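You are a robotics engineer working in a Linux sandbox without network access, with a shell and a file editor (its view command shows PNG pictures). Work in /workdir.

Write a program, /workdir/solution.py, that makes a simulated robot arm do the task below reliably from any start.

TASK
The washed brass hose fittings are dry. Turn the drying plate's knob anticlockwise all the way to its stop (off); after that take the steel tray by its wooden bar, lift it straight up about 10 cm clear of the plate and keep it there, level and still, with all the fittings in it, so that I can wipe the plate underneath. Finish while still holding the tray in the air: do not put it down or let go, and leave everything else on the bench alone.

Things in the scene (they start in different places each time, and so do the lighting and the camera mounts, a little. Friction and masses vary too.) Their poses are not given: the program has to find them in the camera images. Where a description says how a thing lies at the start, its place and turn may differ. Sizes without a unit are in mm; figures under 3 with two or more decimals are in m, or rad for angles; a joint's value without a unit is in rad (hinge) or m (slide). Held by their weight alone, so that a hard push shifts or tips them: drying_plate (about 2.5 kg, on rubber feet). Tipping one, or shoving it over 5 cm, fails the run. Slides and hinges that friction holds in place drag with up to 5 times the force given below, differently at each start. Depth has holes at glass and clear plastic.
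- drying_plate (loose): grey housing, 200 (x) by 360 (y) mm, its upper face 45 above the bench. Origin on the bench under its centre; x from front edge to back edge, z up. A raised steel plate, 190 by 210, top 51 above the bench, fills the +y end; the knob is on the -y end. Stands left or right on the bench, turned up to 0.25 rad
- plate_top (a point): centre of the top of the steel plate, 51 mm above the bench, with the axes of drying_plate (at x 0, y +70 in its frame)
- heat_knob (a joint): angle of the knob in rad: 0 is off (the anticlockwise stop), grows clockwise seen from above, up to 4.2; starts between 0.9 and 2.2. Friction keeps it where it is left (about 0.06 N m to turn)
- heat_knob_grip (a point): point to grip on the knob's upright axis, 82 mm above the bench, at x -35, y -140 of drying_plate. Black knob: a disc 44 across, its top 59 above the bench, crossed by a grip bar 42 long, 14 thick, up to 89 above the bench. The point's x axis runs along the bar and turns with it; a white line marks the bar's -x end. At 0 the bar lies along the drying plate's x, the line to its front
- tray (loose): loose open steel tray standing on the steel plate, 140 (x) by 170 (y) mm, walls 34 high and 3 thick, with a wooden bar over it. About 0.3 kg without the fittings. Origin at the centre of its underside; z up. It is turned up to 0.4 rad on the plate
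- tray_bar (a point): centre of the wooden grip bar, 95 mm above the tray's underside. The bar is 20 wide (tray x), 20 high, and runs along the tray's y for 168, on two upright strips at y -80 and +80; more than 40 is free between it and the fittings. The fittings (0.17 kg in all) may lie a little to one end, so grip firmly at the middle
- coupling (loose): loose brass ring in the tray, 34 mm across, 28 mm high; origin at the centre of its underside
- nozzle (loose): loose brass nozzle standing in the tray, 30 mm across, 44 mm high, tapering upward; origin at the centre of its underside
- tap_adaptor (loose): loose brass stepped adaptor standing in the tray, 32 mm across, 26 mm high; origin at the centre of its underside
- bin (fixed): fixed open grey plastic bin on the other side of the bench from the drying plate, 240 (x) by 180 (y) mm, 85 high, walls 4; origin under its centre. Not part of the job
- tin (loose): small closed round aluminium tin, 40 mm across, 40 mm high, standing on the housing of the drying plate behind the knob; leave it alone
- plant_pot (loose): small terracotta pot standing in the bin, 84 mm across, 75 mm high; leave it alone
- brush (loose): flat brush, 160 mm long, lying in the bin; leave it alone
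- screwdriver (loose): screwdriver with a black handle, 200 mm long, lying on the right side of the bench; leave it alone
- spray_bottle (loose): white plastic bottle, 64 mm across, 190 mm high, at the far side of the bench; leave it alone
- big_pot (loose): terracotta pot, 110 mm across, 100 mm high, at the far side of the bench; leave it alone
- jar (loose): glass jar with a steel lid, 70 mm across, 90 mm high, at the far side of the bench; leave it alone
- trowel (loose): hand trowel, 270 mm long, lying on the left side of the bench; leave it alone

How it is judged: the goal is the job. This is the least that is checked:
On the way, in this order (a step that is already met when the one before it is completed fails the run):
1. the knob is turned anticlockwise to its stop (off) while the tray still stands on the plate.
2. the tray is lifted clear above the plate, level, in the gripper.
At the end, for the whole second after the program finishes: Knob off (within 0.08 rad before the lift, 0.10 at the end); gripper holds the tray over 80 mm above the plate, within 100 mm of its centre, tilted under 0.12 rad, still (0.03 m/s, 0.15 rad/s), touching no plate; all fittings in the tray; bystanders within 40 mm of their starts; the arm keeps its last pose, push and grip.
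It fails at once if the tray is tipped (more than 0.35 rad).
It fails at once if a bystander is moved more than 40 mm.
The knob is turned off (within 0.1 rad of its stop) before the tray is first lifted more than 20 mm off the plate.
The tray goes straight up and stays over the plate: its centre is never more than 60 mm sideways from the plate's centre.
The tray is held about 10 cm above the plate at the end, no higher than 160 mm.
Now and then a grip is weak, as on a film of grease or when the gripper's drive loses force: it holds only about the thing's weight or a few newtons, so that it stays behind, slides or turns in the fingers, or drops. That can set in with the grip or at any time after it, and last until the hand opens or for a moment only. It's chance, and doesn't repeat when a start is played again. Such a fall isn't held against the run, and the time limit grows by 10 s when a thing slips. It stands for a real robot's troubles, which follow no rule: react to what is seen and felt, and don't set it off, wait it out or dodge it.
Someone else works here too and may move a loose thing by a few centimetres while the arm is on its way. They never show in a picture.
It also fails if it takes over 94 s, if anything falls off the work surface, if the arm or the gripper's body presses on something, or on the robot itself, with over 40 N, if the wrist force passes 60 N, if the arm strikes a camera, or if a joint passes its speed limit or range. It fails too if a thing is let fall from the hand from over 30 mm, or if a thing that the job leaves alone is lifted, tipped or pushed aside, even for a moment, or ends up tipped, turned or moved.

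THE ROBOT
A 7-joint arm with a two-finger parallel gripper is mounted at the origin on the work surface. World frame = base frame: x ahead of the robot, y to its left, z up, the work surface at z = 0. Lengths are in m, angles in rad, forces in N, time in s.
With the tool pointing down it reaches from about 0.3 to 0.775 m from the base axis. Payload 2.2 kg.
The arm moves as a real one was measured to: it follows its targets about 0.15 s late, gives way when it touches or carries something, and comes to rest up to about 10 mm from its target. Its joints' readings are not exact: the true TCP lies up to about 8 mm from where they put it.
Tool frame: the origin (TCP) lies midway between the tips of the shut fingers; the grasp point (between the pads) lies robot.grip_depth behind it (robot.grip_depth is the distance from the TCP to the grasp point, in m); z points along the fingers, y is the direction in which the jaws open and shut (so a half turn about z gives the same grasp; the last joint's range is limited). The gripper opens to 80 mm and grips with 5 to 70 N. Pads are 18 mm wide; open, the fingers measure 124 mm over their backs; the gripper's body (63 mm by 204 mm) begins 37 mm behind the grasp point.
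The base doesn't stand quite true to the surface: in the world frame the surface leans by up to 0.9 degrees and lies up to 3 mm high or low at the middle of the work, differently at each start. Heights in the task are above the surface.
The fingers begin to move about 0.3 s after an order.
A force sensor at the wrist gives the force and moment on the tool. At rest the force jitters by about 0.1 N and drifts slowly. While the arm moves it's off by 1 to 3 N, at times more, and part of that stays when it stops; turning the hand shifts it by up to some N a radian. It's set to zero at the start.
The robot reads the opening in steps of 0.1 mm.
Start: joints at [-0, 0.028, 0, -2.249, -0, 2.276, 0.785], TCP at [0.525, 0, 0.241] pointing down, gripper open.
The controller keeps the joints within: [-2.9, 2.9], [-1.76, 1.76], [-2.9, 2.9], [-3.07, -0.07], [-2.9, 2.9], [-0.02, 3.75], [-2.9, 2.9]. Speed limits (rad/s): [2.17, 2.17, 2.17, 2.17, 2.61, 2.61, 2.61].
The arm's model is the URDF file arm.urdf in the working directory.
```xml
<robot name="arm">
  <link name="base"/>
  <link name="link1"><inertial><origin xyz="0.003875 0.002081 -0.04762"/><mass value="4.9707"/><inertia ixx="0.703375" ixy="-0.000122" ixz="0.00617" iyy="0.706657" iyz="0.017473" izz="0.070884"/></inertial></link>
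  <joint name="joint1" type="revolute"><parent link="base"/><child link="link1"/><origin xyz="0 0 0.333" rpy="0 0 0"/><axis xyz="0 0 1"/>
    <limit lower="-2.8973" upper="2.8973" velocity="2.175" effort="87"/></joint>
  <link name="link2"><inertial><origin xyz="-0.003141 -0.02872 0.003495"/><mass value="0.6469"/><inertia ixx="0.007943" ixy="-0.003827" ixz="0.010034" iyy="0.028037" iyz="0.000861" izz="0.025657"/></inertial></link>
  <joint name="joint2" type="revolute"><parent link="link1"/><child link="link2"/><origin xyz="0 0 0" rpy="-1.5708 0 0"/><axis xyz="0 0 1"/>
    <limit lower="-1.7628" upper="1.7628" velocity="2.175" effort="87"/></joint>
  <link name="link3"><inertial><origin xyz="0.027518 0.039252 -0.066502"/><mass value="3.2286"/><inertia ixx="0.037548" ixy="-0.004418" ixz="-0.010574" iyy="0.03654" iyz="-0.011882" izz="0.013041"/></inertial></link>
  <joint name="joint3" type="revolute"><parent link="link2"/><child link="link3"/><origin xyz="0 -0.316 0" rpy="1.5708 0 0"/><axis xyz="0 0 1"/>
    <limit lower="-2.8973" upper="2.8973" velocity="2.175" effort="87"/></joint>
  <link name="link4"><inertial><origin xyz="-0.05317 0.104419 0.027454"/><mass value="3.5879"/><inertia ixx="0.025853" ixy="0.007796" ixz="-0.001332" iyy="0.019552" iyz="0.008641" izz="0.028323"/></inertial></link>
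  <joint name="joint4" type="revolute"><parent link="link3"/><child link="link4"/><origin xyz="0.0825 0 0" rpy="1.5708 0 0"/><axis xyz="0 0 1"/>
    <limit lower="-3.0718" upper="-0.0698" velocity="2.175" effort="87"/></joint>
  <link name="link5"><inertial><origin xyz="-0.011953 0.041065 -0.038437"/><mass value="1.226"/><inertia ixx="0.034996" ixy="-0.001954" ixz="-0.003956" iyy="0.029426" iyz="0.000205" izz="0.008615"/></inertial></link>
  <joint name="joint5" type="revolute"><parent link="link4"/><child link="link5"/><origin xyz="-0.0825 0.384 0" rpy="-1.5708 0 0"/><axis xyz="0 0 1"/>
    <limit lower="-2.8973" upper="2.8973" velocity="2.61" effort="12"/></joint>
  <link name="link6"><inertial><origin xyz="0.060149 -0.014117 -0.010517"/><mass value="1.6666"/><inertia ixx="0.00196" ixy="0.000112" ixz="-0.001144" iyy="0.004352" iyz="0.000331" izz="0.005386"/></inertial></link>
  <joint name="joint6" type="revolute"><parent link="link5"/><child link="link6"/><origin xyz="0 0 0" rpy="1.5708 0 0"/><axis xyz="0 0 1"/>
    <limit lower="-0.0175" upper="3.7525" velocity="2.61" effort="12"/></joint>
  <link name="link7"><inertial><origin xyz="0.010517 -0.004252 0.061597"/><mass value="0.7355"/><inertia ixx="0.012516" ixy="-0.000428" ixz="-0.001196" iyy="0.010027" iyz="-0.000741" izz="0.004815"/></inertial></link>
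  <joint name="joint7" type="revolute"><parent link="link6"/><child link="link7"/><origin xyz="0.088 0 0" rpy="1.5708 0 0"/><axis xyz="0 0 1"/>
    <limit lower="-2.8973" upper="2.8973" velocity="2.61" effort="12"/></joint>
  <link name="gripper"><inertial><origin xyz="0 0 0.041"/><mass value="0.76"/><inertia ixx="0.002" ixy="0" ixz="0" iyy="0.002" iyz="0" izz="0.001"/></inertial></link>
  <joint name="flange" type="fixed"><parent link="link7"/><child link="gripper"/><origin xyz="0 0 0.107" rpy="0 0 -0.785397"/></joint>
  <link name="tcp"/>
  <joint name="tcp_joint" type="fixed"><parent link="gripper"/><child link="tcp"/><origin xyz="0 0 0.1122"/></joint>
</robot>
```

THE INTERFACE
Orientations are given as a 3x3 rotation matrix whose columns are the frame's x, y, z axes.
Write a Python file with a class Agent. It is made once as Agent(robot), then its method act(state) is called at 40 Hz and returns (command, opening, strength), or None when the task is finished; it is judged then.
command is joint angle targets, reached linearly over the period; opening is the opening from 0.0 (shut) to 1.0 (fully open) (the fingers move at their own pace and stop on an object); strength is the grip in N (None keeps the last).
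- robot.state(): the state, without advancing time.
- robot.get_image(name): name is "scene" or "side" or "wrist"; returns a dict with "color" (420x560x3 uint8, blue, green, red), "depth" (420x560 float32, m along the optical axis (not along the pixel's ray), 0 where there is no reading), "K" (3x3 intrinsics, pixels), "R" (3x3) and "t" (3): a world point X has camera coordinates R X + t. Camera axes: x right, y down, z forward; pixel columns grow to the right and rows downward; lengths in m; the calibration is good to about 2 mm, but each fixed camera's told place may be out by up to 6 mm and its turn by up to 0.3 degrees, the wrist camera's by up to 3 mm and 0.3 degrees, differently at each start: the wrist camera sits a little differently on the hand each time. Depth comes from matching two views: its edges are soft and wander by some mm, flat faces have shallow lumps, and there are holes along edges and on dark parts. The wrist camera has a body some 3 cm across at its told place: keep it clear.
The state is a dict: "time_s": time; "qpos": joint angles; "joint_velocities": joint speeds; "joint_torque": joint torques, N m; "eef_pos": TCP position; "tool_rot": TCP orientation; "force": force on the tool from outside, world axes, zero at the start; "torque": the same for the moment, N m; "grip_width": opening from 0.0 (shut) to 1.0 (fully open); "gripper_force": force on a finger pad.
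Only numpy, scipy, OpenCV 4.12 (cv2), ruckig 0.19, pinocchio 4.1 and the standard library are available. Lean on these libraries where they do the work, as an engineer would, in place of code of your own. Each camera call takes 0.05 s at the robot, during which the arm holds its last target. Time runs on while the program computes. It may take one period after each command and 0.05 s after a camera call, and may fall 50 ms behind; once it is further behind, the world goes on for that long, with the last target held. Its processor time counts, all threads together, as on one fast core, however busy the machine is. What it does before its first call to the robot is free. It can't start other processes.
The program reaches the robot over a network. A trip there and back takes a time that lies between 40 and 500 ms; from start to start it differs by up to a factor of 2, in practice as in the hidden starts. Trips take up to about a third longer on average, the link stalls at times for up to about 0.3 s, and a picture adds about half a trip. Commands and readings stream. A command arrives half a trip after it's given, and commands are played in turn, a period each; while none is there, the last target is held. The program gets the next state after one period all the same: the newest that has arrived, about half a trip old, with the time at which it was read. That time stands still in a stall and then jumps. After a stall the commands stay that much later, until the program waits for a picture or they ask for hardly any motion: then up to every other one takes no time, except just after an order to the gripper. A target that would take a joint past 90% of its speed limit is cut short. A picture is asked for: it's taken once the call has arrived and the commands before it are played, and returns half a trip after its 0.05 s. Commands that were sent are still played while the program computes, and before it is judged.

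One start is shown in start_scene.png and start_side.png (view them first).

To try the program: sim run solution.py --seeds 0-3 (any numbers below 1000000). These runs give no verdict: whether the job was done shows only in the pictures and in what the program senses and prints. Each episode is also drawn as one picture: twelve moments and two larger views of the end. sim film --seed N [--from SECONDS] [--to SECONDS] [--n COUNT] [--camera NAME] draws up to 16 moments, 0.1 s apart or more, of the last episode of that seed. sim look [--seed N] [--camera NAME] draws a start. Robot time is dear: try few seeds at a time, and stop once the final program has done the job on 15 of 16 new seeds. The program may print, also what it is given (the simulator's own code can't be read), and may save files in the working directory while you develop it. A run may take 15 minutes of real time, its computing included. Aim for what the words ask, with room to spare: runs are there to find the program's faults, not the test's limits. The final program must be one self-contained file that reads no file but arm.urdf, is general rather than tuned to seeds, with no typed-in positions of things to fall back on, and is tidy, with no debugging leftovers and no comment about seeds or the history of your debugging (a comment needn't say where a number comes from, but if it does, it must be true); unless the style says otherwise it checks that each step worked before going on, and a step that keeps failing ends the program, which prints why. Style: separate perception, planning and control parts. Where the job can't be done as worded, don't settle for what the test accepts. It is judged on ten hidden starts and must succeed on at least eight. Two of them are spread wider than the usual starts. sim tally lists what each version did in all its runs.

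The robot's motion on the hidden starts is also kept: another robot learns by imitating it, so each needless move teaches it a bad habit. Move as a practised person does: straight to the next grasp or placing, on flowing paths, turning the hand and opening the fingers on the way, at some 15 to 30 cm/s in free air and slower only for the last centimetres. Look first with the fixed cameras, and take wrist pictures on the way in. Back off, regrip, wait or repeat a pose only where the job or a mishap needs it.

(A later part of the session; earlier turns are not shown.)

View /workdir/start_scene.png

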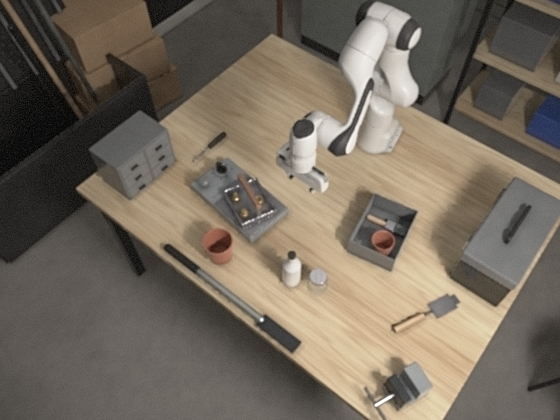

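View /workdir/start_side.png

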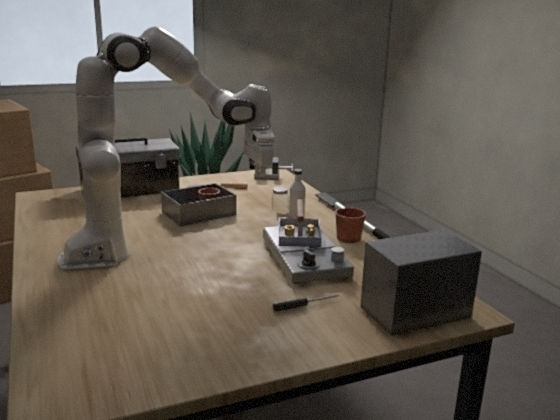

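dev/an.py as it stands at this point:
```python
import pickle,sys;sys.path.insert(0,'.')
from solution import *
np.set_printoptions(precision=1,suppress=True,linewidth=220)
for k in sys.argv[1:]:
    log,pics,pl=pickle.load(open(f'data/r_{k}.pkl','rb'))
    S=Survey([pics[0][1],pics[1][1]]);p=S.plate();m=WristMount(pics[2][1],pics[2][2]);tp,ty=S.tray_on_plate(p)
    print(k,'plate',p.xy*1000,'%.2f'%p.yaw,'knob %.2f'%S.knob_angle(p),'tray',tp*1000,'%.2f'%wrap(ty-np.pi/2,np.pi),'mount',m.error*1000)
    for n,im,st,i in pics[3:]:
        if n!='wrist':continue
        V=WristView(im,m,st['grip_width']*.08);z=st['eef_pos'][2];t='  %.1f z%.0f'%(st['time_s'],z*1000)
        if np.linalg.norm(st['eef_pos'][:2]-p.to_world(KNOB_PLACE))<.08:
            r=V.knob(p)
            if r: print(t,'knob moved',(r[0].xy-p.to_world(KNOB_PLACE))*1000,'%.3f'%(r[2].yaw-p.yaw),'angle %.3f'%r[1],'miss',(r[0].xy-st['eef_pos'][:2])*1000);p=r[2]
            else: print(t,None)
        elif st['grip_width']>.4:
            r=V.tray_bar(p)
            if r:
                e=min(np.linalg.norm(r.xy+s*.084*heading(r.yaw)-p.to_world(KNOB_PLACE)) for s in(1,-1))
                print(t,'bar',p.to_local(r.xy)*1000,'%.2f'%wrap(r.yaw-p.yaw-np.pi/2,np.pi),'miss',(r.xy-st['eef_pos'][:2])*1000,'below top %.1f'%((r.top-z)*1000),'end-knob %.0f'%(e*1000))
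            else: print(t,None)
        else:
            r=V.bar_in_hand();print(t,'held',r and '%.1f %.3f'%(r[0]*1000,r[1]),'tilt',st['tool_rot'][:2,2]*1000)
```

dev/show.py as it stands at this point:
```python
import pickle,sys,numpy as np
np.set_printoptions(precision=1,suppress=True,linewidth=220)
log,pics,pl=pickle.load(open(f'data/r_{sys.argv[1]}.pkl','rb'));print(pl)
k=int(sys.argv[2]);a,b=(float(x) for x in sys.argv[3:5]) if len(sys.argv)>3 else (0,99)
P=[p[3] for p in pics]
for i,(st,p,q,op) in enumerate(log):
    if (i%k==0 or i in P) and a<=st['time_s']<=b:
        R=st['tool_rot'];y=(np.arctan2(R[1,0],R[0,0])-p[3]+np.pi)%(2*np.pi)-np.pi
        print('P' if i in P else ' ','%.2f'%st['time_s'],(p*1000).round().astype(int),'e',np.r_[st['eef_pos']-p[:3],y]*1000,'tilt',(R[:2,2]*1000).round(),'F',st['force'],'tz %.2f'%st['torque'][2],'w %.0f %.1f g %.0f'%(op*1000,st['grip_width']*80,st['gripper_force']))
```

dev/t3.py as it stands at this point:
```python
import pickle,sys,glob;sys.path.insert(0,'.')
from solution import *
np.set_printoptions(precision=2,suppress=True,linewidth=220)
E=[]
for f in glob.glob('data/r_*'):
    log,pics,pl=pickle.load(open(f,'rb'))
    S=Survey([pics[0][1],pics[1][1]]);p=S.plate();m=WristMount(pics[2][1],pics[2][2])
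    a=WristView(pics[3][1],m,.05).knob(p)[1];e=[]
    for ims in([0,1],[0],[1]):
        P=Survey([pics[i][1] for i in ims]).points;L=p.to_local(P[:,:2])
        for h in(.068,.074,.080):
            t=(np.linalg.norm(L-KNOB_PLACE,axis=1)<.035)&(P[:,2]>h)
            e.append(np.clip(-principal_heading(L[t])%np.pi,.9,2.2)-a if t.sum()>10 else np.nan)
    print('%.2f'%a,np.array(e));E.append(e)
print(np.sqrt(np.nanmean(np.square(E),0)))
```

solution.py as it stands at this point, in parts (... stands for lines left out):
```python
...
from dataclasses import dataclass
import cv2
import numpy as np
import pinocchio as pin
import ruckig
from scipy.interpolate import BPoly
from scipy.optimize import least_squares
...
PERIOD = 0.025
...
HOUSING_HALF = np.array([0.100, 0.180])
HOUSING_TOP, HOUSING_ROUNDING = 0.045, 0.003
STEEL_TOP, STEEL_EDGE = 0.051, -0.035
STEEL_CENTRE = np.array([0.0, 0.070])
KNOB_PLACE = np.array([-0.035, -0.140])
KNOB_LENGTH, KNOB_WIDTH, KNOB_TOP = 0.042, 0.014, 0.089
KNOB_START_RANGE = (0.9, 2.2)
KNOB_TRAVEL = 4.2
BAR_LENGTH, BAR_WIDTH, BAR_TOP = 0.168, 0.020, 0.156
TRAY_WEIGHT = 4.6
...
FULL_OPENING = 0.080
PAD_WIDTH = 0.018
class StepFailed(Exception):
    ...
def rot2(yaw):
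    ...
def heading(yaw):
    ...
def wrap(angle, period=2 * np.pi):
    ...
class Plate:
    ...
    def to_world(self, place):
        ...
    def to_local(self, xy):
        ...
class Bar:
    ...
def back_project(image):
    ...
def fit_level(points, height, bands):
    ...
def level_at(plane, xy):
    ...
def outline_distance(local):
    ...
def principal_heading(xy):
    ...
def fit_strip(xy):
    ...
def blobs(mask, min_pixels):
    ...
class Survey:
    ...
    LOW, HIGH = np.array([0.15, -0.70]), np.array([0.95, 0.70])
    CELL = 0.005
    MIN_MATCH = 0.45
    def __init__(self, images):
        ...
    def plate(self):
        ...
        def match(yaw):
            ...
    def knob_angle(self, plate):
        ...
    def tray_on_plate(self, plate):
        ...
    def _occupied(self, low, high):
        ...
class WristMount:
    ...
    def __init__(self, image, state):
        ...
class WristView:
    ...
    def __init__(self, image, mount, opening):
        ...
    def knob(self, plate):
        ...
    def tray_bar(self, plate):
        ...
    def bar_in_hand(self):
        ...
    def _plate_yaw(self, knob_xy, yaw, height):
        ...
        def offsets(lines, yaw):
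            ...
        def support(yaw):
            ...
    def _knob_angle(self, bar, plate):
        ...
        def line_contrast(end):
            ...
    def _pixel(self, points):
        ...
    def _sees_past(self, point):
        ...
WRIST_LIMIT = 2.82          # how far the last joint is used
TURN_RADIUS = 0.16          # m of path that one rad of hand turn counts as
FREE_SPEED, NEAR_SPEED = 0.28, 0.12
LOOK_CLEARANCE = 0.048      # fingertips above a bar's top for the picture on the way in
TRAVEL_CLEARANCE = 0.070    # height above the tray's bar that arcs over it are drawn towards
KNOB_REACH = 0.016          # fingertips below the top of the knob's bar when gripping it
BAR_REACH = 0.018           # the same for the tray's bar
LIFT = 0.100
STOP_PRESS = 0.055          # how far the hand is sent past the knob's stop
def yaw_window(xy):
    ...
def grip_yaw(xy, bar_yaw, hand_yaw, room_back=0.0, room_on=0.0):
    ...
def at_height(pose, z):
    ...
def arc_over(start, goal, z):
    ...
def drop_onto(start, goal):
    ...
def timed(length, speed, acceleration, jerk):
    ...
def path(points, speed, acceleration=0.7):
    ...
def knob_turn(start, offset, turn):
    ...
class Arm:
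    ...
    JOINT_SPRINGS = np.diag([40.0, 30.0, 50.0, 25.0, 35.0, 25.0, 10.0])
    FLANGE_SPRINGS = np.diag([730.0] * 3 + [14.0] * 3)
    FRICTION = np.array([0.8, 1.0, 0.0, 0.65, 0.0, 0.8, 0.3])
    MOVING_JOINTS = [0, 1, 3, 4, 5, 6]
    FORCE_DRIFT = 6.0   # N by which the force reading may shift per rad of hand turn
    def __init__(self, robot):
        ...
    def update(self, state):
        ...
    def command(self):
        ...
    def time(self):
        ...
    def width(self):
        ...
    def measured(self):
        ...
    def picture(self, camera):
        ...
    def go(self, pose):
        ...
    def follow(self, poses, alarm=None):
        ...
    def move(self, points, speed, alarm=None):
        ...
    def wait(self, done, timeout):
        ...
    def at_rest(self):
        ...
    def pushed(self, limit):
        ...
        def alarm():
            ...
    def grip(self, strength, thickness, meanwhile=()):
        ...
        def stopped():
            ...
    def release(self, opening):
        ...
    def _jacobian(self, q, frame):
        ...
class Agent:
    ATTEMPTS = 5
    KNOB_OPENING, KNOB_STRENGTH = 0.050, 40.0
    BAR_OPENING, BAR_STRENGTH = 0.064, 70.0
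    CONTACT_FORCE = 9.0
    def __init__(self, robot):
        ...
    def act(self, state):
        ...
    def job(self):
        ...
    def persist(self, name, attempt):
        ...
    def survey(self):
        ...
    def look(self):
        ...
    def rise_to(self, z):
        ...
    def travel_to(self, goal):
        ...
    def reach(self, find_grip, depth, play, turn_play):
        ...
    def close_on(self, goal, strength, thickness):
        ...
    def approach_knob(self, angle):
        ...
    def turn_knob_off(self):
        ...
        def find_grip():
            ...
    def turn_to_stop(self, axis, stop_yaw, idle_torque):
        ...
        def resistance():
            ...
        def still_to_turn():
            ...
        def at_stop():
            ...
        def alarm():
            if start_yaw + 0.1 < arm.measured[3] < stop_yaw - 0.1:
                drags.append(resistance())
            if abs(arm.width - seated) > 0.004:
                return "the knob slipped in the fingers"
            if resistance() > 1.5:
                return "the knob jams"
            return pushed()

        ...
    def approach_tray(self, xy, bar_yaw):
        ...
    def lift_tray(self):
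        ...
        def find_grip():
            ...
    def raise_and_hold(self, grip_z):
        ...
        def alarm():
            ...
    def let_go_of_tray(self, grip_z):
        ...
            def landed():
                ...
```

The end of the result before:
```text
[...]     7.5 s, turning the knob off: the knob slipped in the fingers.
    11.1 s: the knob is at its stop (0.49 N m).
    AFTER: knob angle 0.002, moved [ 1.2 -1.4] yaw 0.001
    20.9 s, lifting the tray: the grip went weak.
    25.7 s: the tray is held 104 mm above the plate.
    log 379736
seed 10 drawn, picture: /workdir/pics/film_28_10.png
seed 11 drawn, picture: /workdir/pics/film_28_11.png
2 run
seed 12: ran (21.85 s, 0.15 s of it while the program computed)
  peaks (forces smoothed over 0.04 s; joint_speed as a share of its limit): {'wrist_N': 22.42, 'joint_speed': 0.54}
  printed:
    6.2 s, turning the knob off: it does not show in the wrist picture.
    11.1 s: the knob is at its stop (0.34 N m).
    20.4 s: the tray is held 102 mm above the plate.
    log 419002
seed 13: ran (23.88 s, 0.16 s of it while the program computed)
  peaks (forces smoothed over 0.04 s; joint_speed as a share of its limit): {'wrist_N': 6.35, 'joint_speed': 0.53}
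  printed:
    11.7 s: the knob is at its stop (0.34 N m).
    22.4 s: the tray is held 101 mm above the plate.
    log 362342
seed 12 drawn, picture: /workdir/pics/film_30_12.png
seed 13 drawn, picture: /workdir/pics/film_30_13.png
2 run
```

```bash
cd /workdir; python dev/an.py 397833 379736 419002 362342; python dev/show.py 397833 5 6.8 11; python dev/show.py 397833 4 20 23.2;  python dev/show.py 419002 4 3.8 8;  python dev/show.py 419002 4 14 17.5
```

View /workdir/pics/film_28_10.png

```text
397833 plate [572.5 122.5] -0.18 knob 2.02 tray [13.  79.5] 0.10 mount [-1.4 -2.   0. ]
  2.8 z136 knob moved [ 3.5 -6. ] 0.019 angle 1.870 miss [ 5.4 -6.2]
  4.2 z75 knob moved [-0.9  0.4] -0.001 angle 1.859 miss [0.4 0.1]
  11.0 z76 knob moved [-0.5 -0.8] 0.001 angle 0.002 miss [ 1.3 -0.6]
  14.9 z141 knob moved [-0.1 -0.8] -0.000 angle 0.020 miss [ 0.6 -1.2]
  17.2 z206 bar [14.6 80. ] 0.06 miss [ 2.8 -1.9] below top -43.6 end-knob 147
  18.5 z140 bar [14.5 78.1] 0.06 miss [ 1.6 -2.6] below top 21.8 end-knob 145
  23.3 z225 bar [16.3 82.4] 0.04 miss [3.5 2.8] below top -63.3 end-knob 149
  24.7 z140 bar [15.8 80.6] 0.05 miss [ 0.7 -0.8] below top 21.9 end-knob 147
  27.5 z243 held 21.8 -0.005 tilt [-1.5 -0.1]
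  27.9 z243 held 21.8 -0.005 tilt [-2.1 -0.4]
379736 plate [537.5 202.5] -0.24 knob 1.30 tray [ 2.6 66.2] 0.15 mount [-2.1  0.5  0. ]
  3.1 z133 knob moved [13.1  8.3] 0.017 angle 1.303 miss [15.8  8.3]
  4.6 z69 knob moved [-0.8  1.1] 0.001 angle 1.305 miss [1.2 1.7]
  7.9 z69 knob moved [-1.1 -0.2] -0.001 angle 0.806 miss [-0.2 -1.4]
  12.9 z141 knob moved [ 1.2 -1.4] 0.001 angle 0.002 miss [ 2.4 -1.2]
  15.2 z200 bar [ 5.2 68.7] 0.12 miss [ 4.6 -0.5] below top -43.9 end-knob 135
  16.5 z134 bar [ 4.6 67. ] 0.13 miss [ 1.1 -2. ] below top 21.5 end-knob 134
  21.2 z216 bar [ 3.3 68.8] 0.16 miss [0.5 1. ] below top -60.1 end-knob 136
  22.7 z134 bar [ 2.2 67.2] 0.17 miss [-0.1  0.1] below top 21.7 end-knob 135
  25.3 z237 held 22.0 0.001 tilt [0.4 0.4]
  25.7 z237 held 22.0 0.002 tilt [-0.1  0.1]
419002 plate [ 457.5 -132.5] -0.14 knob 1.06 tray [-0.7 75.7] -0.34 mount [ 1.6 -0.4  0. ]
  3.5 z130 knob moved [1.9 2.9] -0.011 angle 1.860 miss [4.8 1.1]
  5.4 z93 None
  6.6 z131 knob moved [-0.9 -1.3] -0.002 angle 1.831 miss [-21.3  21.5]
  7.8 z75 knob moved [0.8 2.1] -0.001 angle 1.824 miss [ 4.6 -1.4]
  14.0 z208 bar [10.  61.3] -0.32 miss [  9.6 -18. ] below top -45.3 end-knob 123
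  15.4 z140 bar [ 9.4 60.3] -0.31 miss [-27.2 -14.6] below top 21.8 end-knob 122
  17.4 z141 bar [ 9.  59.6] -0.32 miss [ 2.3 -0.7] below top 21.4 end-knob 121
  20.0 z242 held 21.6 0.004 tilt [-3.4 -0. ]
  20.4 z242 held 21.7 0.005 tilt [-3.7  0. ]
362342 plate [ 507.5 -252.5] -0.10 knob 1.83 tray [13.4 67.1] -0.38 mount [1.  1.2 0. ]
  4.5 z132 knob moved [ 4.8 -4.1] -0.009 angle 1.633 miss [ 5.6 -4.5]
  6.0 z78 knob moved [ 1.1 -0. ] -0.002 angle 1.567 miss [-14.4  19.2]
  8.2 z77 knob moved [-0.8 -0.1] -0.001 angle 1.631 miss [ 1.8 -2.7]
  15.0 z208 bar [15.5 67.6] -0.33 miss [ 2.9 -1.9] below top -46.0 end-knob 130
  16.5 z141 bar [14.  66.2] -0.34 miss [-28.9 -15.1] below top 20.6 end-knob 129
  18.8 z142 bar [14.6 65.3] -0.33 miss [ 2.6 -0.8] below top 20.2 end-knob 128
  21.9 z243 held 20.4 0.004 tilt [-1.5  0.9]
  22.4 z243 held 20.4 0.005 tilt [-1.5  0.9]
{'xy': array([0.6, 0.1]), 'yaw': np.float64(-0.1610691179157111), 'bench': np.float64(0.005118119149921385)}
  6.88 [ 515  -15   78 2903] e [  -0.3    1.6   -2.6 -694.2] tilt [-3.  1.] F [-3.6 -1.   6.7] tz -0.24 w 0 16.7 g 6
  7.01 [ 515  -15   78 2986] e [  -0.6    1.5   -2.6 -602.4] tilt [-3.  1.] F [-3.6 -0.9  6.1] tz -0.24 w 0 16.7 g 6
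  7.12 [ 515  -15   78 3025] e [  -0.9    1.2   -2.6 -479.5] tilt [-4.  1.] F [-3.1 -1.2  6.3] tz -0.24 w 0 16.7 g 6
  7.25 [ 515  -15   78 3035] e [  -1.     0.9   -2.6 -327.5] tilt [-4.  1.] F [-2.8 -2.   5.6] tz -0.24 w 0 16.9 g 6
  7.38 [ 515  -15   78 3035] e [  -1.1    0.7   -2.7 -185. ] tilt [-4.  1.] F [-2.6 -0.8  5.5] tz -0.23 w 0 16.9 g 6
  7.49 [ 515  -15   78 3035] e [  -1.2    0.5   -2.7 -102.2] tilt [-4.  1.] F [-3.2 -0.7  6.7] tz -0.24 w 0 16.9 g 6
  7.62 [ 515  -15   78 3035] e [ -1.2   0.4  -2.7 -42.7] tilt [-4.  1.] F [-2.8 -1.   6.1] tz -0.23 w 0 17.0 g 6
  7.76 [ 515  -15   78 3035] e [ -1.2   0.4  -2.7 -18.5] tilt [-4.  1.] F [-2.9 -1.2  6.2] tz -0.24 w 0 17.0 g 6
  7.88 [ 515  -15   78 3035] e [ -1.2   0.4  -2.7 -11.5] tilt [-4.  1.] F [-2.9 -1.3  6.2] tz -0.24 w 0 17.0 g 6
  8.01 [ 515  -15   78 3038] e [ -1.2   0.4  -2.7 -12.1] tilt [-4.  1.] F [-3.  -1.2  6.1] tz -0.24 w 0 17.0 g 6
  8.11 [ 515  -15   78 3057] e [ -1.2   0.4  -2.7 -29.8] tilt [-4.  1.] F [-3.  -1.1  6.2] tz -0.25 w 0 17.0 g 6
  8.26 [ 515  -15   78 3080] e [ -1.2   0.5  -2.7 -52.4] tilt [-4.  1.] F [-2.9 -1.1  6.2] tz -0.23 w 0 17.0 g 6
  8.38 [ 515  -15   78 3090] e [ -1.2   0.5  -2.7 -59.5] tilt [-4.  1.] F [-2.9 -1.   6.2] tz -0.24 w 0 17.0 g 6
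  8.50 [ 515  -15   78 3090] e [ -1.2   0.4  -2.7 -47. ] tilt [-4.  1.] F [-2.8 -1.3  6.1] tz -0.24 w 0 17.0 g 6
  8.63 [ 515  -15   78 3090] e [ -1.2   0.4  -2.7 -26.6] tilt [-4.  1.] F [-3.3 -0.9  6.6] tz -0.24 w 0 17.0 g 6
  8.76 [ 515  -15   78 3090] e [ -1.2   0.3  -2.7 -14.3] tilt [-4.  1.] F [-3.1 -1.   6.2] tz -0.25 w 0 17.0 g 6
  8.88 [ 515  -15   78 3090] e [ -1.2   0.3  -2.7 -10.2] tilt [-4.  1.] F [-3.2 -1.   6.3] tz -0.24 w 0 17.0 g 6
  8.98 [ 515  -15   78 3099] e [ -1.2   0.4  -2.7 -17.2] tilt [-4.  1.] F [-3.  -1.   6.3] tz -0.24 w 0 17.0 g 6
  9.12 [ 515  -15   78 3121] e [ -1.2   0.4  -2.7 -39.3] tilt [-4.  1.] F [-3.  -1.1  6.4] tz -0.25 w 0 17.0 g 6
  9.26 [ 515  -15   78 3141] e [ -1.2   0.4  -2.7 -58. ] tilt [-4.  1.] F [-3.1 -1.3  6.4] tz -0.26 w 0 17.0 g 6
  9.38 [ 515  -15   78 3145] e [ -1.2   0.4  -2.7 -54.3] tilt [-4.  1.] F [-3.1 -1.4  6.2] tz -0.25 w 0 17.0 g 6
  9.50 [ 515  -15   78 3145] e [ -1.2   0.4  -2.7 -38. ] tilt [-4.  1.] F [-2.5 -1.4  5.6] tz -0.25 w 0 17.1 g 6
  9.62 [ 515  -15   78 3145] e [ -1.2   0.3  -2.7 -20.5] tilt [-4.  1.] F [-2.8 -0.7  5.6] tz -0.24 w 0 17.1 g 6
  9.76 [ 515  -15   78 3145] e [ -1.2   0.4  -2.7 -11.5] tilt [-4.  1.] F [-2.6 -1.   5.6] tz -0.23 w 0 17.1 g 6
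  9.85 [ 515  -15   78 3145] e [-1.2  0.3 -2.7 -9.3] tilt [-4.  1.] F [-2.7 -0.9  5.7] tz -0.24 w 50 17.1 g 6
  10.01 [ 515  -15   78 3145] e [-1.3  0.3 -2.8 -8.1] tilt [-4.  1.] F [-3.7 -1.7  7.1] tz -0.34 w 50 15.6 g 36
  10.12 [ 515  -15   78 3145] e [-1.3  0.2 -2.7 -8.3] tilt [-4.  1.] F [-2.7 -0.2  6. ] tz -0.30 w 50 15.6 g 36
  10.25 [ 515  -15   78 3145] e [-1.3  0.2 -2.7 -8.4] tilt [-4.  1.] F [-2.6 -0.2  6. ] tz -0.31 w 50 15.6 g 36
  10.38 [ 515  -15   78 3145] e [-1.2  0.2 -2.6 -5.4] tilt [-4.  1.] F [ 3.  -0.7  0.1] tz -0.10 w 50 20.9 g 0
  10.50 [ 515  -15   78 3145] e [-1.3  0.2 -2.7 -2.8] tilt [-4.  1.] F [ 2.9 -0.5 -0.4] tz -0.06 w 50 31.9 g 0
  10.62 [ 515  -15   78 3145] e [-1.2  0.2 -2.6 -1.7] tilt [-4.  1.] F [ 3.  -0.7 -0.2] tz -0.09 w 50 44.3 g 0
{'xy': array([0.6, 0.1]), 'yaw': np.float64(-0.1610691179157111), 'bench': np.float64(0.005118119149921385)}
  20.02 [ 599  191  169 1472] e [ -0.8   1.4 -28.6  -1.3] tilt [-1.  0.] F [ 1.1 -2.  -2.5] tz -0.01 w 0 19.5 g 70
  20.12 [ 599  191  184 1472] e [ -0.6   1.4 -42.5  -1.3] tilt [-0.  0.] F [ 0.7 -1.7 -6.1] tz -0.01 w 0 19.5 g 70
  20.22 [ 599  191  199 1472] e [ -0.    1.6 -54.   -1.4] tilt [3. 1.] F [ 0.5 -1.5 -6.5] tz -0.02 w 0 19.5 g 70
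  20.32 [ 599  191  213 1472] e [  0.4   1.7 -60.   -1.4] tilt [2. 1.] F [ 1.5 -1.5 -6.5] tz -0.02 w 0 19.5 g 70
  20.41 [ 599  191  227 1472] e [  1.5   2.1 -60.8  -1.3] tilt [3. 1.] F [ 0.7 -1.8 -6. ] tz -0.01 w 0 19.5 g 70
  20.52 [ 599  191  236 1472] e [  2.5   2.4 -53.1  -1.3] tilt [4. 2.] F [ 1.8 -1.9 -4.9] tz -0.02 w 0 19.8 g 70
  20.61 [ 599  191  242 1472] e [  2.5   2.4 -43.8  -1.3] tilt [4. 2.] F [ 1.5 -2.4 -4.7] tz -0.01 w 0 19.8 g 70
  20.71 [ 599  191  244 1472] e [  1.9   2.2 -30.5  -1.3] tilt [4. 2.] F [ 1.9 -2.3 -5.4] tz -0.04 w 0 19.8 g 70
  20.81 [ 599  191  244 1472] e [  2.2   2.3 -15.5  -1.3] tilt [7. 3.] F [ 1.6 -2.5 -0.5] tz -0.01 w 0 22.7 g 0
  20.91 [ 599  191  244 1472] e [ 2.   2.2 -1.6 -1.3] tilt [10.  4.] F [ 0.9 -2.   0.5] tz -0.02 w 0 23.8 g 0
  21.01 [ 599  191  241 1472] e [ 1.   1.9  8.2 -1.3] tilt [9. 3.] F [ 1.  -1.8  0.8] tz -0.02 w 0 17.8 g 0
  21.12 [ 599  191  234 1472] e [ 0.2  1.6 16.8 -1.3] tilt [7. 3.] F [ 1.  -1.8 -0.6] tz -0.02 w 0 7.6 g 0
  21.20 [ 599  191  230 1472] e [-0.1  1.5 19.8 -1.3] tilt [6. 2.] F [ 0.9 -2.1 -0.4] tz -0.02 w 0 1.4 g 0
  21.31 [ 599  191  230 1472] e [-0.7  1.3 19.1 -1.3] tilt [4. 1.] F [ 1.2 -1.9  0.6] tz -0.01 w 0 0.4 g 0
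  21.38 [ 599  191  230 1472] e [-2.2  0.9 16.1 -1.3] tilt [-2. -0.] F [ 0.9 -2.2  1.2] tz -0.02 w 0 0.4 g 0
  21.51 [ 599  191  230 1472] e [-3.4  0.5  4.8 -1.3] tilt [-7. -2.] F [ 1.4 -1.9 -1. ] tz -0.02 w 0 0.4 g 0
  21.62 [ 599  191  230 1472] e [-2.4  0.8 -3.7 -1.3] tilt [-6. -2.] F [ 0.8 -1.4 -1.1] tz -0.02 w 0 0.4 g 0
  21.68 [ 599  191  230 1472] e [-1.8  1.  -5.2 -1.3] tilt [-5. -1.] F [ 1.  -1.4 -0.7] tz -0.01 w 0 0.4 g 0
  21.82 [ 599  191  230 1472] e [-1.2  1.2 -4.9 -1.3] tilt [-2. -0.] F [ 1.  -2.  -0.1] tz -0.02 w 64 0.4 g 0
  21.88 [ 599  191  230 1472] e [-1.1  1.2 -4.9 -1.3] tilt [-2. -0.] F [ 1.  -2.  -0.1] tz -0.02 w 64 0.4 g 0
  22.00 [ 599  191  230 1472] e [-1.1  1.2 -4.9 -1.3] tilt [-2. -0.] F [ 0.9 -2.   0. ] tz -0.03 w 64 0.4 g 0
  22.11 [ 599  191  230 1472] e [-1.1  1.2 -4.8 -1.3] tilt [-2. -0.] F [ 0.9 -2.   0. ] tz -0.03 w 64 0.4 g 0
  22.21 [ 599  191  230 1472] e [-1.1  1.2 -4.8 -1.3] tilt [-2. -0.] F [ 1. -2. -0.] tz -0.02 w 64 0.4 g 0
  22.29 [ 599  191  230 1472] e [-1.1  1.2 -4.9 -1.3] tilt [-2. -0.] F [ 1.  -2.1  0.1] tz -0.03 w 64 2.6 g 0
  22.42 [ 599  191  230 1472] e [-1.1  1.2 -4.9 -1.3] tilt [-2. -0.] F [ 1. -2.  0.] tz -0.03 w 64 13.6 g 0
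  22.50 [ 599  191  230 1472] e [-1.1  1.2 -4.8 -1.3] tilt [-2. -0.] F [ 0.9 -1.9 -0.1] tz -0.03 w 64 21.8 g 0
  22.62 [ 599  191  230 1472] e [-1.1  1.2 -4.9 -1.4] tilt [-2. -0.] F [ 0.9 -1.9  0. ] tz -0.01 w 64 33.4 g 0
  22.70 [ 599  191  230 1472] e [-1.1  1.3 -4.8 -1.2] tilt [-2. -0.] F [ 0.9 -2.  -0.1] tz -0.03 w 64 41.6 g 0
  22.81 [ 599  191  230 1472] e [-1.1  1.2 -4.9 -1.3] tilt [-2. -0.] F [ 0.9 -2.   0. ] tz -0.03 w 64 52.4 g 0
{'xy': array([ 0.5, -0.1]), 'yaw': np.float64(-0.152680639472668), 'bench': np.float64(0.006713970326680661)}
  3.85 [  408  -270   129 -1377] e [ -7.2   5.6   0.6 176.3] tilt [-5.  2.] F [ 0.3  1.4 -0.1] tz 0.06 w 50 50.0 g 0
  3.98 [  410  -272   127 -1449] e [ -8.9   7.1   2.8 234.4] tilt [-4.  2.] F [0.5 1.4 0.2] tz 0.07 w 50 50.0 g 0
  4.05 [  412  -274   125 -1521] e [-10.    8.3   5.6 282. ] tilt [-2.  0.] F [-0.2  2.2  0.5] tz 0.07 w 50 50.0 g 0
  4.17 [  414  -275   122 -1593] e [ -9.4   8.    8.1 287.2] tilt [-0. -1.] F [-0.2  1.6  0.7] tz 0.07 w 50 50.0 g 0
  4.27 [  416  -277   120 -1664] e [ -9.6   8.2   9.2 299.7] tilt [-1. -1.] F [-0.1  2.   0. ] tz 0.05 w 50 50.0 g 0
  4.38 [  418  -279   117 -1735] e [ -9.7   8.2   9.3 298.8] tilt [-3.  1.] F [ 0.6  1.7 -0.3] tz 0.06 w 50 50.0 g 0
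  4.47 [  420  -281   113 -1805] e [ -9.8   8.3  10.4 305.2] tilt [-4.  1.] F [0.5 1.4 0.6] tz 0.07 w 50 50.0 g 0
  4.58 [  421  -282   109 -1874] e [ -9.5   8.1  11.9 297. ] tilt [-5.  2.] F [0.9 1.2 0.6] tz 0.07 w 50 50.0 g 0
  4.67 [  423  -284   104 -1939] e [ -9.4   7.9  14.9 290.7] tilt [-5.  2.] F [ 0.8  1.7 -0.2] tz 0.07 w 50 50.0 g 0
  4.78 [  425  -285    96 -1991] e [ -9.    7.6  20.2 272. ] tilt [-5.  2.] F [1.4 1.8 0.3] tz 0.06 w 50 50.0 g 0
  4.88 [  425  -285    86 -2009] e [ -7.7   6.5  26.2 220.7] tilt [-5.  2.] F [1.  1.7 0.6] tz 0.05 w 50 50.0 g 0
  4.97 [  425  -285    81 -2010] e [ -6.3   5.1  27.5 159.4] tilt [-6.  2.] F [0.8 1.3 0.7] tz 0.06 w 50 50.0 g 0
  5.07 [  425  -285    80 -2010] e [-4.9  3.8 22.8 95.7] tilt [-6.  2.] F [0.7 1.2 0.4] tz 0.05 w 50 50.0 g 0
P 5.43 [  425  -285    80 -2010] e [-3.2  0.9 13.4  8.6] tilt [-5.  1.] F [-4.2  3.5 16.6] tz 0.13 w 50 50.1 g 8
  5.47 [  425  -285    80 -2010] e [-3.3  0.9 13.1  7.5] tilt [-5.  1.] F [-4.   3.5 16.5] tz 0.11 w 50 50.1 g 8
  5.60 [  425  -285    83 -2010] e [-3.3  0.8 10.3  5.8] tilt [-5.  1.] F [-3.7  3.2 16.2] tz 0.12 w 50 50.1 g 8
  5.70 [  425  -285    91 -2010] e [-3.3  0.9  1.9  5.4] tilt [-5.  1.] F [-3.5  3.3 16.3] tz 0.12 w 50 50.1 g 8
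  5.79 [  425  -285   103 -2010] e [ -3.3   0.8 -10.3   5.2] tilt [-5.  1.] F [-3.7  3.3 16.4] tz 0.14 w 50 50.1 g 8
  5.90 [  425  -285   116 -2010] e [ -3.3   0.8 -22.8   5.2] tilt [-5.  1.] F [-3.7  3.3 16. ] tz 0.14 w 50 50.1 g 8
  6.00 [  425  -285   125 -2010] e [ -3.1   0.8 -31.9   4.7] tilt [-5.  1.] F [-1.1  2.6  6.2] tz 0.08 w 50 50.1 g 3
  6.10 [  425  -285   129 -2010] e [ -2.5   0.7 -34.5   4.1] tilt [-5.  1.] F [ 1.1  1.5 -0.3] tz 0.08 w 50 50.0 g 0
  6.21 [  425  -285   130 -2010] e [ -0.5  -0.3 -27.8   3.8] tilt [-4.  1.] F [ 0.7  2.  -0.5] tz 0.07 w 50 50.0 g 0
P 6.56 [  425  -285   130 -2010] e [ 0.3 -0.8  1.2  3.5] tilt [-5.  2.] F [1.1 1.1 0.2] tz 0.06 w 50 50.0 g 0
  6.63 [  425  -285   129 -2010] e [-0.1 -0.6  0.8  3. ] tilt [-7.  3.] F [1.3 1.2 0. ] tz 0.06 w 50 50.0 g 0
  6.73 [  422  -283   127 -2007] e [ 1.6 -2.5  2.3 -0.1] tilt [-8.  4.] F [1.1 1.3 0.2] tz 0.07 w 50 50.0 g 0
  6.83 [  417  -277   122 -2000] e [ 6.8 -7.7  7.6 -7. ] tilt [-9.  4.] F [1.2 1.3 0.2] tz 0.09 w 50 50.0 g 0
  6.92 [  411  -271   114 -1992] e [ 12.8 -13.6  15.7 -14.8] tilt [-9.  4.] F [1.4 1.4 0.4] tz 0.07 w 50 50.0 g 0
  7.03 [  407  -267   104 -1986] e [ 15.9 -17.1  24.7 -20.5] tilt [-11.   6.] F [1.7 1.1 0.6] tz 0.07 w 50 50.0 g 0
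  7.13 [  405  -265    92 -1984] e [ 14.  -15.6  31.6 -21.9] tilt [-16.   9.] F [1.  1.  1.1] tz 0.06 w 50 50.0 g 0
  7.23 [  404  -265    83 -1983] e [  9.  -10.5  33.3 -18.3] tilt [-15.   9.] F [1.2 0.8 0.3] tz 0.07 w 50 50.0 g 0
  7.33 [  404  -265    80 -1983] e [  2.5  -3.8  28.6 -10.8] tilt [-14.   9.] F [1.1 1.  0.1] tz 0.07 w 50 50.0 g 0
  7.42 [  404  -265    79 -1983] e [-1.9  1.2 20.9 -5.6] tilt [-13.   8.] F [1.4 1.1 1.4] tz 0.07 w 50 50.0 g 0
P 7.81 [  404  -265    79 -1983] e [-3.8  3.4 -3.8 -0.5] tilt [-6.  3.] F [ 1.1  1.6 -0.3] tz 0.07 w 0 50.0 g 0
  7.88 [  404  -264    79 -1982] e [-3.2  2.5 -3.4 -2. ] tilt [-5.  2.] F [1.3 1.4 0.1] tz 0.07 w 0 50.0 g 0
  7.99 [  405  -263    80 -1978] e [-3.1  0.7 -3.2 -5.9] tilt [-4.  2.] F [1.2 1.3 0.3] tz 0.07 w 0 50.0 g 0
{'xy': array([ 0.5, -0.1]), 'yaw': np.float64(-0.152680639472668), 'bench': np.float64(0.006713970326680661)}
P 14.00 [ 472  -55  211 1076] e [-1.2  2.1 -3.1 -6.2] tilt [-4. -0.] F [ 0.7 -0.6 -0.2] tz 0.03 w 64 64.0 g 0
  14.10 [ 473  -55  210 1076] e [-1.6  1.7 -2.3 -3.2] tilt [-3. -0.] F [ 1.  -0.5  0.3] tz -0.01 w 64 64.0 g 0
  14.18 [ 477  -55  207 1080] e [-5.7  2.1  1.1 -5.2] tilt [-2. -0.] F [ 0.3 -0.9  0.2] tz 0.00 w 64 64.0 g 0
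  14.30 [ 485  -56  201 1086] e [-13.6   2.9   7.4 -10.3] tilt [-2. -0.] F [ 0.5 -0.7  0.1] tz 0.00 w 64 64.0 g 0
  14.40 [ 494  -57  193 1092] e [-22.2   3.8  15.7 -16.4] tilt [-2. -0.] F [ 0.3 -0.8  0.1] tz -0.01 w 64 64.0 g 0
  14.51 [ 501  -58  183 1097] e [-28.3   4.5  25.4 -20.4] tilt [-0. -1.] F [ 0.  -0.4  0.3] tz 0.00 w 64 64.0 g 0
  14.59 [ 506  -58  172 1101] e [-30.1   4.7  35.3 -21.2] tilt [ 3. -1.] F [ 0.2 -0.6  0.7] tz 0.00 w 64 64.0 g 0
  14.70 [ 508  -58  160 1102] e [-25.4   4.1  42.  -17.5] tilt [ 6. -1.] F [ 0.1 -0.2  0.3] tz 0.00 w 64 64.0 g 0
  14.80 [ 508  -59  150 1103] e [-18.1   3.4  43.2 -12.1] tilt [ 6. -1.] F [ 0.3 -0.2  0.9] tz -0.00 w 64 64.0 g 0
  14.89 [ 508  -59  145 1103] e [-11.4   2.6  37.7  -7.6] tilt [ 3. -0.] F [-0.4 -0.6  1. ] tz 0.00 w 64 64.0 g 0
  15.01 [ 508  -59  144 1103] e [-5.4  2.  23.5 -3.5] tilt [-1.  1.] F [ 0.8 -1.3 -0.8] tz 0.00 w 64 64.0 g 0
P 15.38 [ 508  -59  144 1103] e [-1.5  1.7 -4.5 -0.2] tilt [-4.  2.] F [ 0.4 -0.7  0. ] tz -0.00 w 64 64.0 g 0
  15.44 [ 508  -59  145 1103] e [-0.8  1.6 -4.2 -0.2] tilt [-2.  1.] F [ 0.8 -0.4 -0.1] tz -0.01 w 64 64.0 g 0
  15.54 [ 508  -59  147 1103] e [-0.1  1.5 -6.5 -0.2] tilt [-1.  1.] F [ 0.8 -0.6  0.2] tz -0.00 w 64 64.0 g 0
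  15.64 [ 508  -59  156 1103] e [  0.    1.5 -14.5  -0.2] tilt [-1.  1.] F [ 0.5 -0.8  0.1] tz 0.00 w 64 64.0 g 0
  15.72 [ 508  -59  167 1103] e [ -0.    1.5 -25.7  -0.2] tilt [-1.  1.] F [ 0.6 -0.8  0.2] tz 0.00 w 64 64.0 g 0
  15.84 [ 508  -59  178 1103] e [  0.2   1.4 -36.3  -0.2] tilt [-0.  1.] F [-0.  -0.8 -0.1] tz 0.01 w 64 64.0 g 0
  15.94 [ 508  -59  185 1103] e [  2.    1.3 -41.2  -0.1] tilt [4. 1.] F [ 0.7 -1.1 -0.6] tz 0.01 w 64 64.0 g 0
  16.03 [ 508  -59  187 1103] e [  2.8   1.2 -37.   -0.1] tilt [0. 1.] F [ 0.5 -0.4 -1.6] tz 0.01 w 64 64.0 g 0
  16.12 [ 508  -59  187 1103] e [  3.    1.1 -26.5   0. ] tilt [-2.  1.] F [ 0.2 -1.  -0.8] tz 0.01 w 64 64.0 g 0
  16.23 [ 507  -59  186 1103] e [  4.4   1.4 -11.4  -0.3] tilt [1. 1.] F [ 0.7 -0.6  0.7] tz 0.01 w 64 64.0 g 0
  16.34 [ 503  -61  184 1105] e [ 7.7  3.5  1.3 -1.8] tilt [2. 0.] F [ 0.8 -0.4  1.4] tz 0.00 w 64 64.0 g 0
  16.44 [ 495  -65  178 1107] e [14.8  7.2  9.6 -4.6] tilt [-0.  0.] F [ 0.6 -0.7  0.6] tz -0.00 w 64 64.0 g 0
  16.54 [ 487  -68  171 1110] e [22.4 11.  17.  -7.5] tilt [-2.  1.] F [ 0.7 -0.5  0.2] tz -0.01 w 64 64.0 g 0
  16.64 [ 481  -71  160 1112] e [26.  13.3 25.6 -8.8] tilt [-6.  1.] F [1.2 0.  0.5] tz -0.01 w 64 64.0 g 0
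  16.74 [ 480  -71  150 1113] e [22.8 12.4 31.2 -8.1] tilt [-13.   2.] F [ 1.3 -0.5  0.4] tz -0.01 w 64 64.0 g 0
  16.82 [ 480  -71  145 1113] e [17.3  9.  30.4 -7. ] tilt [-14.   2.] F [ 0.8 -0.4  0.8] tz 0.00 w 64 64.0 g 0
  16.93 [ 480  -71  144 1113] e [ 8.1  3.4 21.7 -5.8] tilt [-15.   2.] F [ 0.7 -1.  -0.1] tz -0.00 w 64 64.0 g 0
P 17.35 [ 480  -71  144 1113] e [-2.8  0.  -3.1 -1.5] tilt [-3.  1.] F [ 0.7 -0.5 -0.3] tz -0.00 w 0 64.0 g 0
  17.37 [ 479  -71  144 1112] e [-2.7  0.  -3.2 -1.2] tilt [-3.  1.] F [ 0.6 -0.5 -0.4] tz -0.00 w 0 64.0 g 0
  17.44 [ 479  -72  144 1106] e [-2.1  0.4 -3.4  5.4] tilt [-2.  0.] F [ 0.5 -0.6  0.1] tz 0.00 w 0 64.0 g 0
```

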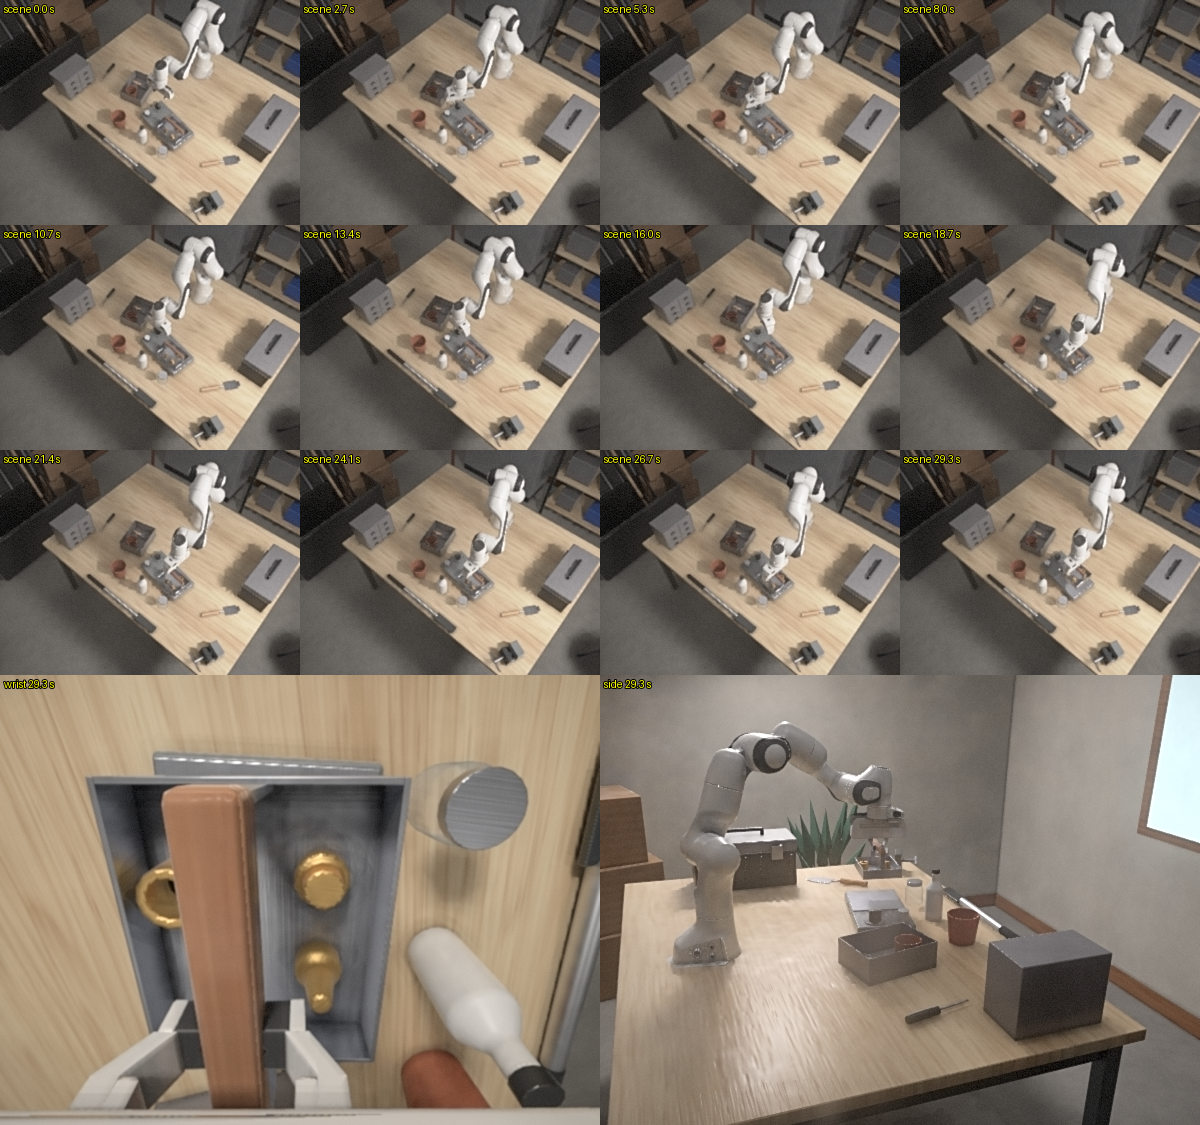

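```bash
cd /workdir; python - <<'E'
s=open('/workdir/solution.py').read()
def rep(a,b):
    global s
    assert s.count(a)==1,a
    s=s.replace(a,b)
rep("if abs(arm.width - seated) > 0.004:","if abs(arm.width - seated) > 0.002:")
open('/workdir/solution.py','w').write(s)
E
cat > dev/t3.py <<'E'
import pickle,sys,glob;sys.path.insert(0,'.')
from solution import *
for f in glob.glob('data/r_*'):
    log,pics,pl=pickle.load(open(f,'rb'))
    S=Survey([pics[0][1],pics[1][1]]);p=S.plate();m=WristMount(pics[2][1],pics[2][2])
    a=WristView(pics[3][1],m,.05).knob(p)[1];o='%s %.2f'%(f[7:13],a)
    for P in S.clouds:
        L=p.to_local(P[(P[:,2]>.076),:2]);t=L[np.linalg.norm(L-KNOB_PLACE,axis=1)<.035]
        n=len(t);L=p.to_local(P[(P[:,2]>.076)&(P[:,2]<.1),:2]);t=L[np.linalg.norm(L-KNOB_PLACE,axis=1)<.035]
        o+=' | n%3d %3d'%(n,len(t))
        if len(t)>4: o+=' err %5.2f sd %s'%(np.clip(-principal_heading(t)%np.pi,.9,2.2)-a,(np.sqrt(np.linalg.eigvalsh(np.cov(t.T)))*1000).round(1))
    print(o)
E
python dev/t3.py
cat > dev/fuzz.py <<'E'
import sys;sys.path.insert(0,'.')
from solution import *
rng=np.random.default_rng(0);bad=0;worst=dict(v=0,fin=1,body=1);multi=0;N=250
for k in range(N):
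    p=Plate(np.array([rng.uniform(.40,.63),rng.choice([-1,1])*rng.uniform(.08,.40)]),rng.uniform(-.35,.35),0.);th=rng.uniform(.7,2.4)
    t=p.to_world(STEEL_CENTRE+rng.uniform(-.015,.015,2));ty=p.yaw+np.pi/2+rng.uniform(-.5,.5);kx=p.to_world(KNOB_PLACE)
    A=Arm(None);A.update(dict(qpos=np.array([0,.028,0,-2.249,0,2.276,.785]),eef_pos=np.array([.525,0,.241]),tool_rot=np.diag([1.,-1,-1])))
    Q=[];bar=t+np.outer(np.linspace(-.084,.084,30),heading(ty))
    def play(P,w=None):
        for x in P:
            A.go(x);Q.append(A.target)
            if w:
                L=(bar-x[:2])@rot2(x[3])
                d=lambda hx,hy,z:np.sqrt(np.maximum(abs(L[:,0])-hx,0)**2+np.maximum(abs(L[:,1])-hy,0)**2+max(z-BAR_TOP,0)**2).min()
                worst['fin']=min(worst['fin'],d(.01,w/2+.022,x[2]));worst['body']=min(worst['body'],d(.0315,.102,x[2]+.046))
    try:
        a=np.clip(th+rng.normal(0,.25),.9,2.2)
        y=grip_yaw(kx,p.yaw-a,0,min(2.3-a,.5),a+.1)
        play(path(arc_over(A.pose,np.r_[kx,KNOB_TOP+LOOK_CLEARANCE,y],BAR_TOP+TRAVEL_CLEARANCE),FREE_SPEED),.06)
        y2=grip_yaw(kx,p.yaw-th,y,room_on=th+STOP_PRESS)
        if abs(y2-y)>1.5 or y2+th+STOP_PRESS>yaw_window(kx)[1]: multi+=1;print('flip/multi',p.xy.round(2),round(p.yaw,2),round(th,2),round(a,2),round(y2-y,2),round(y2+th+STOP_PRESS-yaw_window(kx)[1],2))
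        play(path(drop_onto(A.pose,np.r_[kx,KNOB_TOP-KNOB_REACH,y2]),NEAR_SPEED),.05)
        play(knob_turn(A.pose,np.zeros(2),min(th+STOP_PRESS,yaw_window(kx)[1]-y2)),.014)
        y=grip_yaw(t,ty,A.pose[3],.3,.3)
        play(path(arc_over(A.pose,np.r_[t,BAR_TOP+LOOK_CLEARANCE,y],BAR_TOP+TRAVEL_CLEARANCE),FREE_SPEED),.064)
        play(path([A.pose,at_height(A.pose,.138)],.12));play(path([A.pose,at_height(A.pose,.25)],.12))
    except StepFailed as e: bad+=1;print(p,e)
    worst['v']=max(worst['v'],(abs(np.diff(Q,axis=0))*40/A.model.velocityLimit).max())
print(bad,multi,worst)
E
python dev/fuzz.py
```

```text
364309 2.02 | n 23  23 err  0.11 sd [ 3.9 11.9] | n 29  29 err -0.00 sd [ 3.1 13.3]
374327 1.93 | n 30  30 err  0.15 sd [ 4.4 10.8] | n 16  16 err -0.10 sd [ 3.6 11.7]
400121 1.42 | n  9   9 err  0.03 sd [3.  9.5] | n 58  58 err  0.12 sd [ 5.6 12.7]
376818 1.02 | n 31  31 err -0.07 sd [4.4 9.6] | n 25  25 err  0.55 sd [6.9 8.6]
387944 1.39 | n 34  34 err  0.16 sd [ 6.  11.4] | n 34  34 err  0.19 sd [ 4.  13.9]
362342 1.63 | n 10  10 err  0.03 sd [ 3.6 11.1] | n 36  36 err  0.20 sd [ 3.8 13.2]
351421 1.36 | n 35  34 err  0.02 sd [ 5.8 10.3] | n 19  19 err  0.12 sd [ 3.7 11.9]
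389005 1.00 | n 24  24 err -0.10 sd [6.2 8.5] | n 48  48 err  0.72 sd [ 7.8 12.6]
397833 1.87 | n 28  28 err  0.15 sd [ 4.2 10.9] | n 26  26 err -0.08 sd [ 3.6 17.3]
413521 1.21 | n 37  37 err  0.17 sd [ 6.5 11.1] | n 38  38 err  0.29 sd [ 4.6 13.8]
379736 1.30 | n 28  28 err -0.00 sd [4.1 9.2] | n 20  20 err  0.25 sd [ 3.8 14.2]
385382 1.68 | n 27  27 err  0.27 sd [4.2 9.9] | n 10  10 err  0.21 sd [ 2.7 15.7]
392758 1.93 | n 19  19 err -0.02 sd [ 3.2 10.9] | n 22  22 err -0.03 sd [ 3.5 15.2]
419002 1.86 | n 29  28 err  0.34 sd [9.1 9.9] | n 26  26 err -0.09 sd [ 3.2 10.6]
Plate(xy=array([ 0.62935829, -0.39386731]), yaw=0.12987938913648628, bench=0.0) the hand cannot reach [ 0.611 -0.527  0.16  -1.777]
Plate(xy=array([0.62567486, 0.38630726]), yaw=-0.24586519143725144, bench=0.0) the hand cannot reach [0.656 0.461 0.205 1.306]
2 0 {'v': np.float64(1.7403062232018567), 'fin': np.float64(0.034606044250146885), 'body': np.float64(0.006559893130771151)}
```

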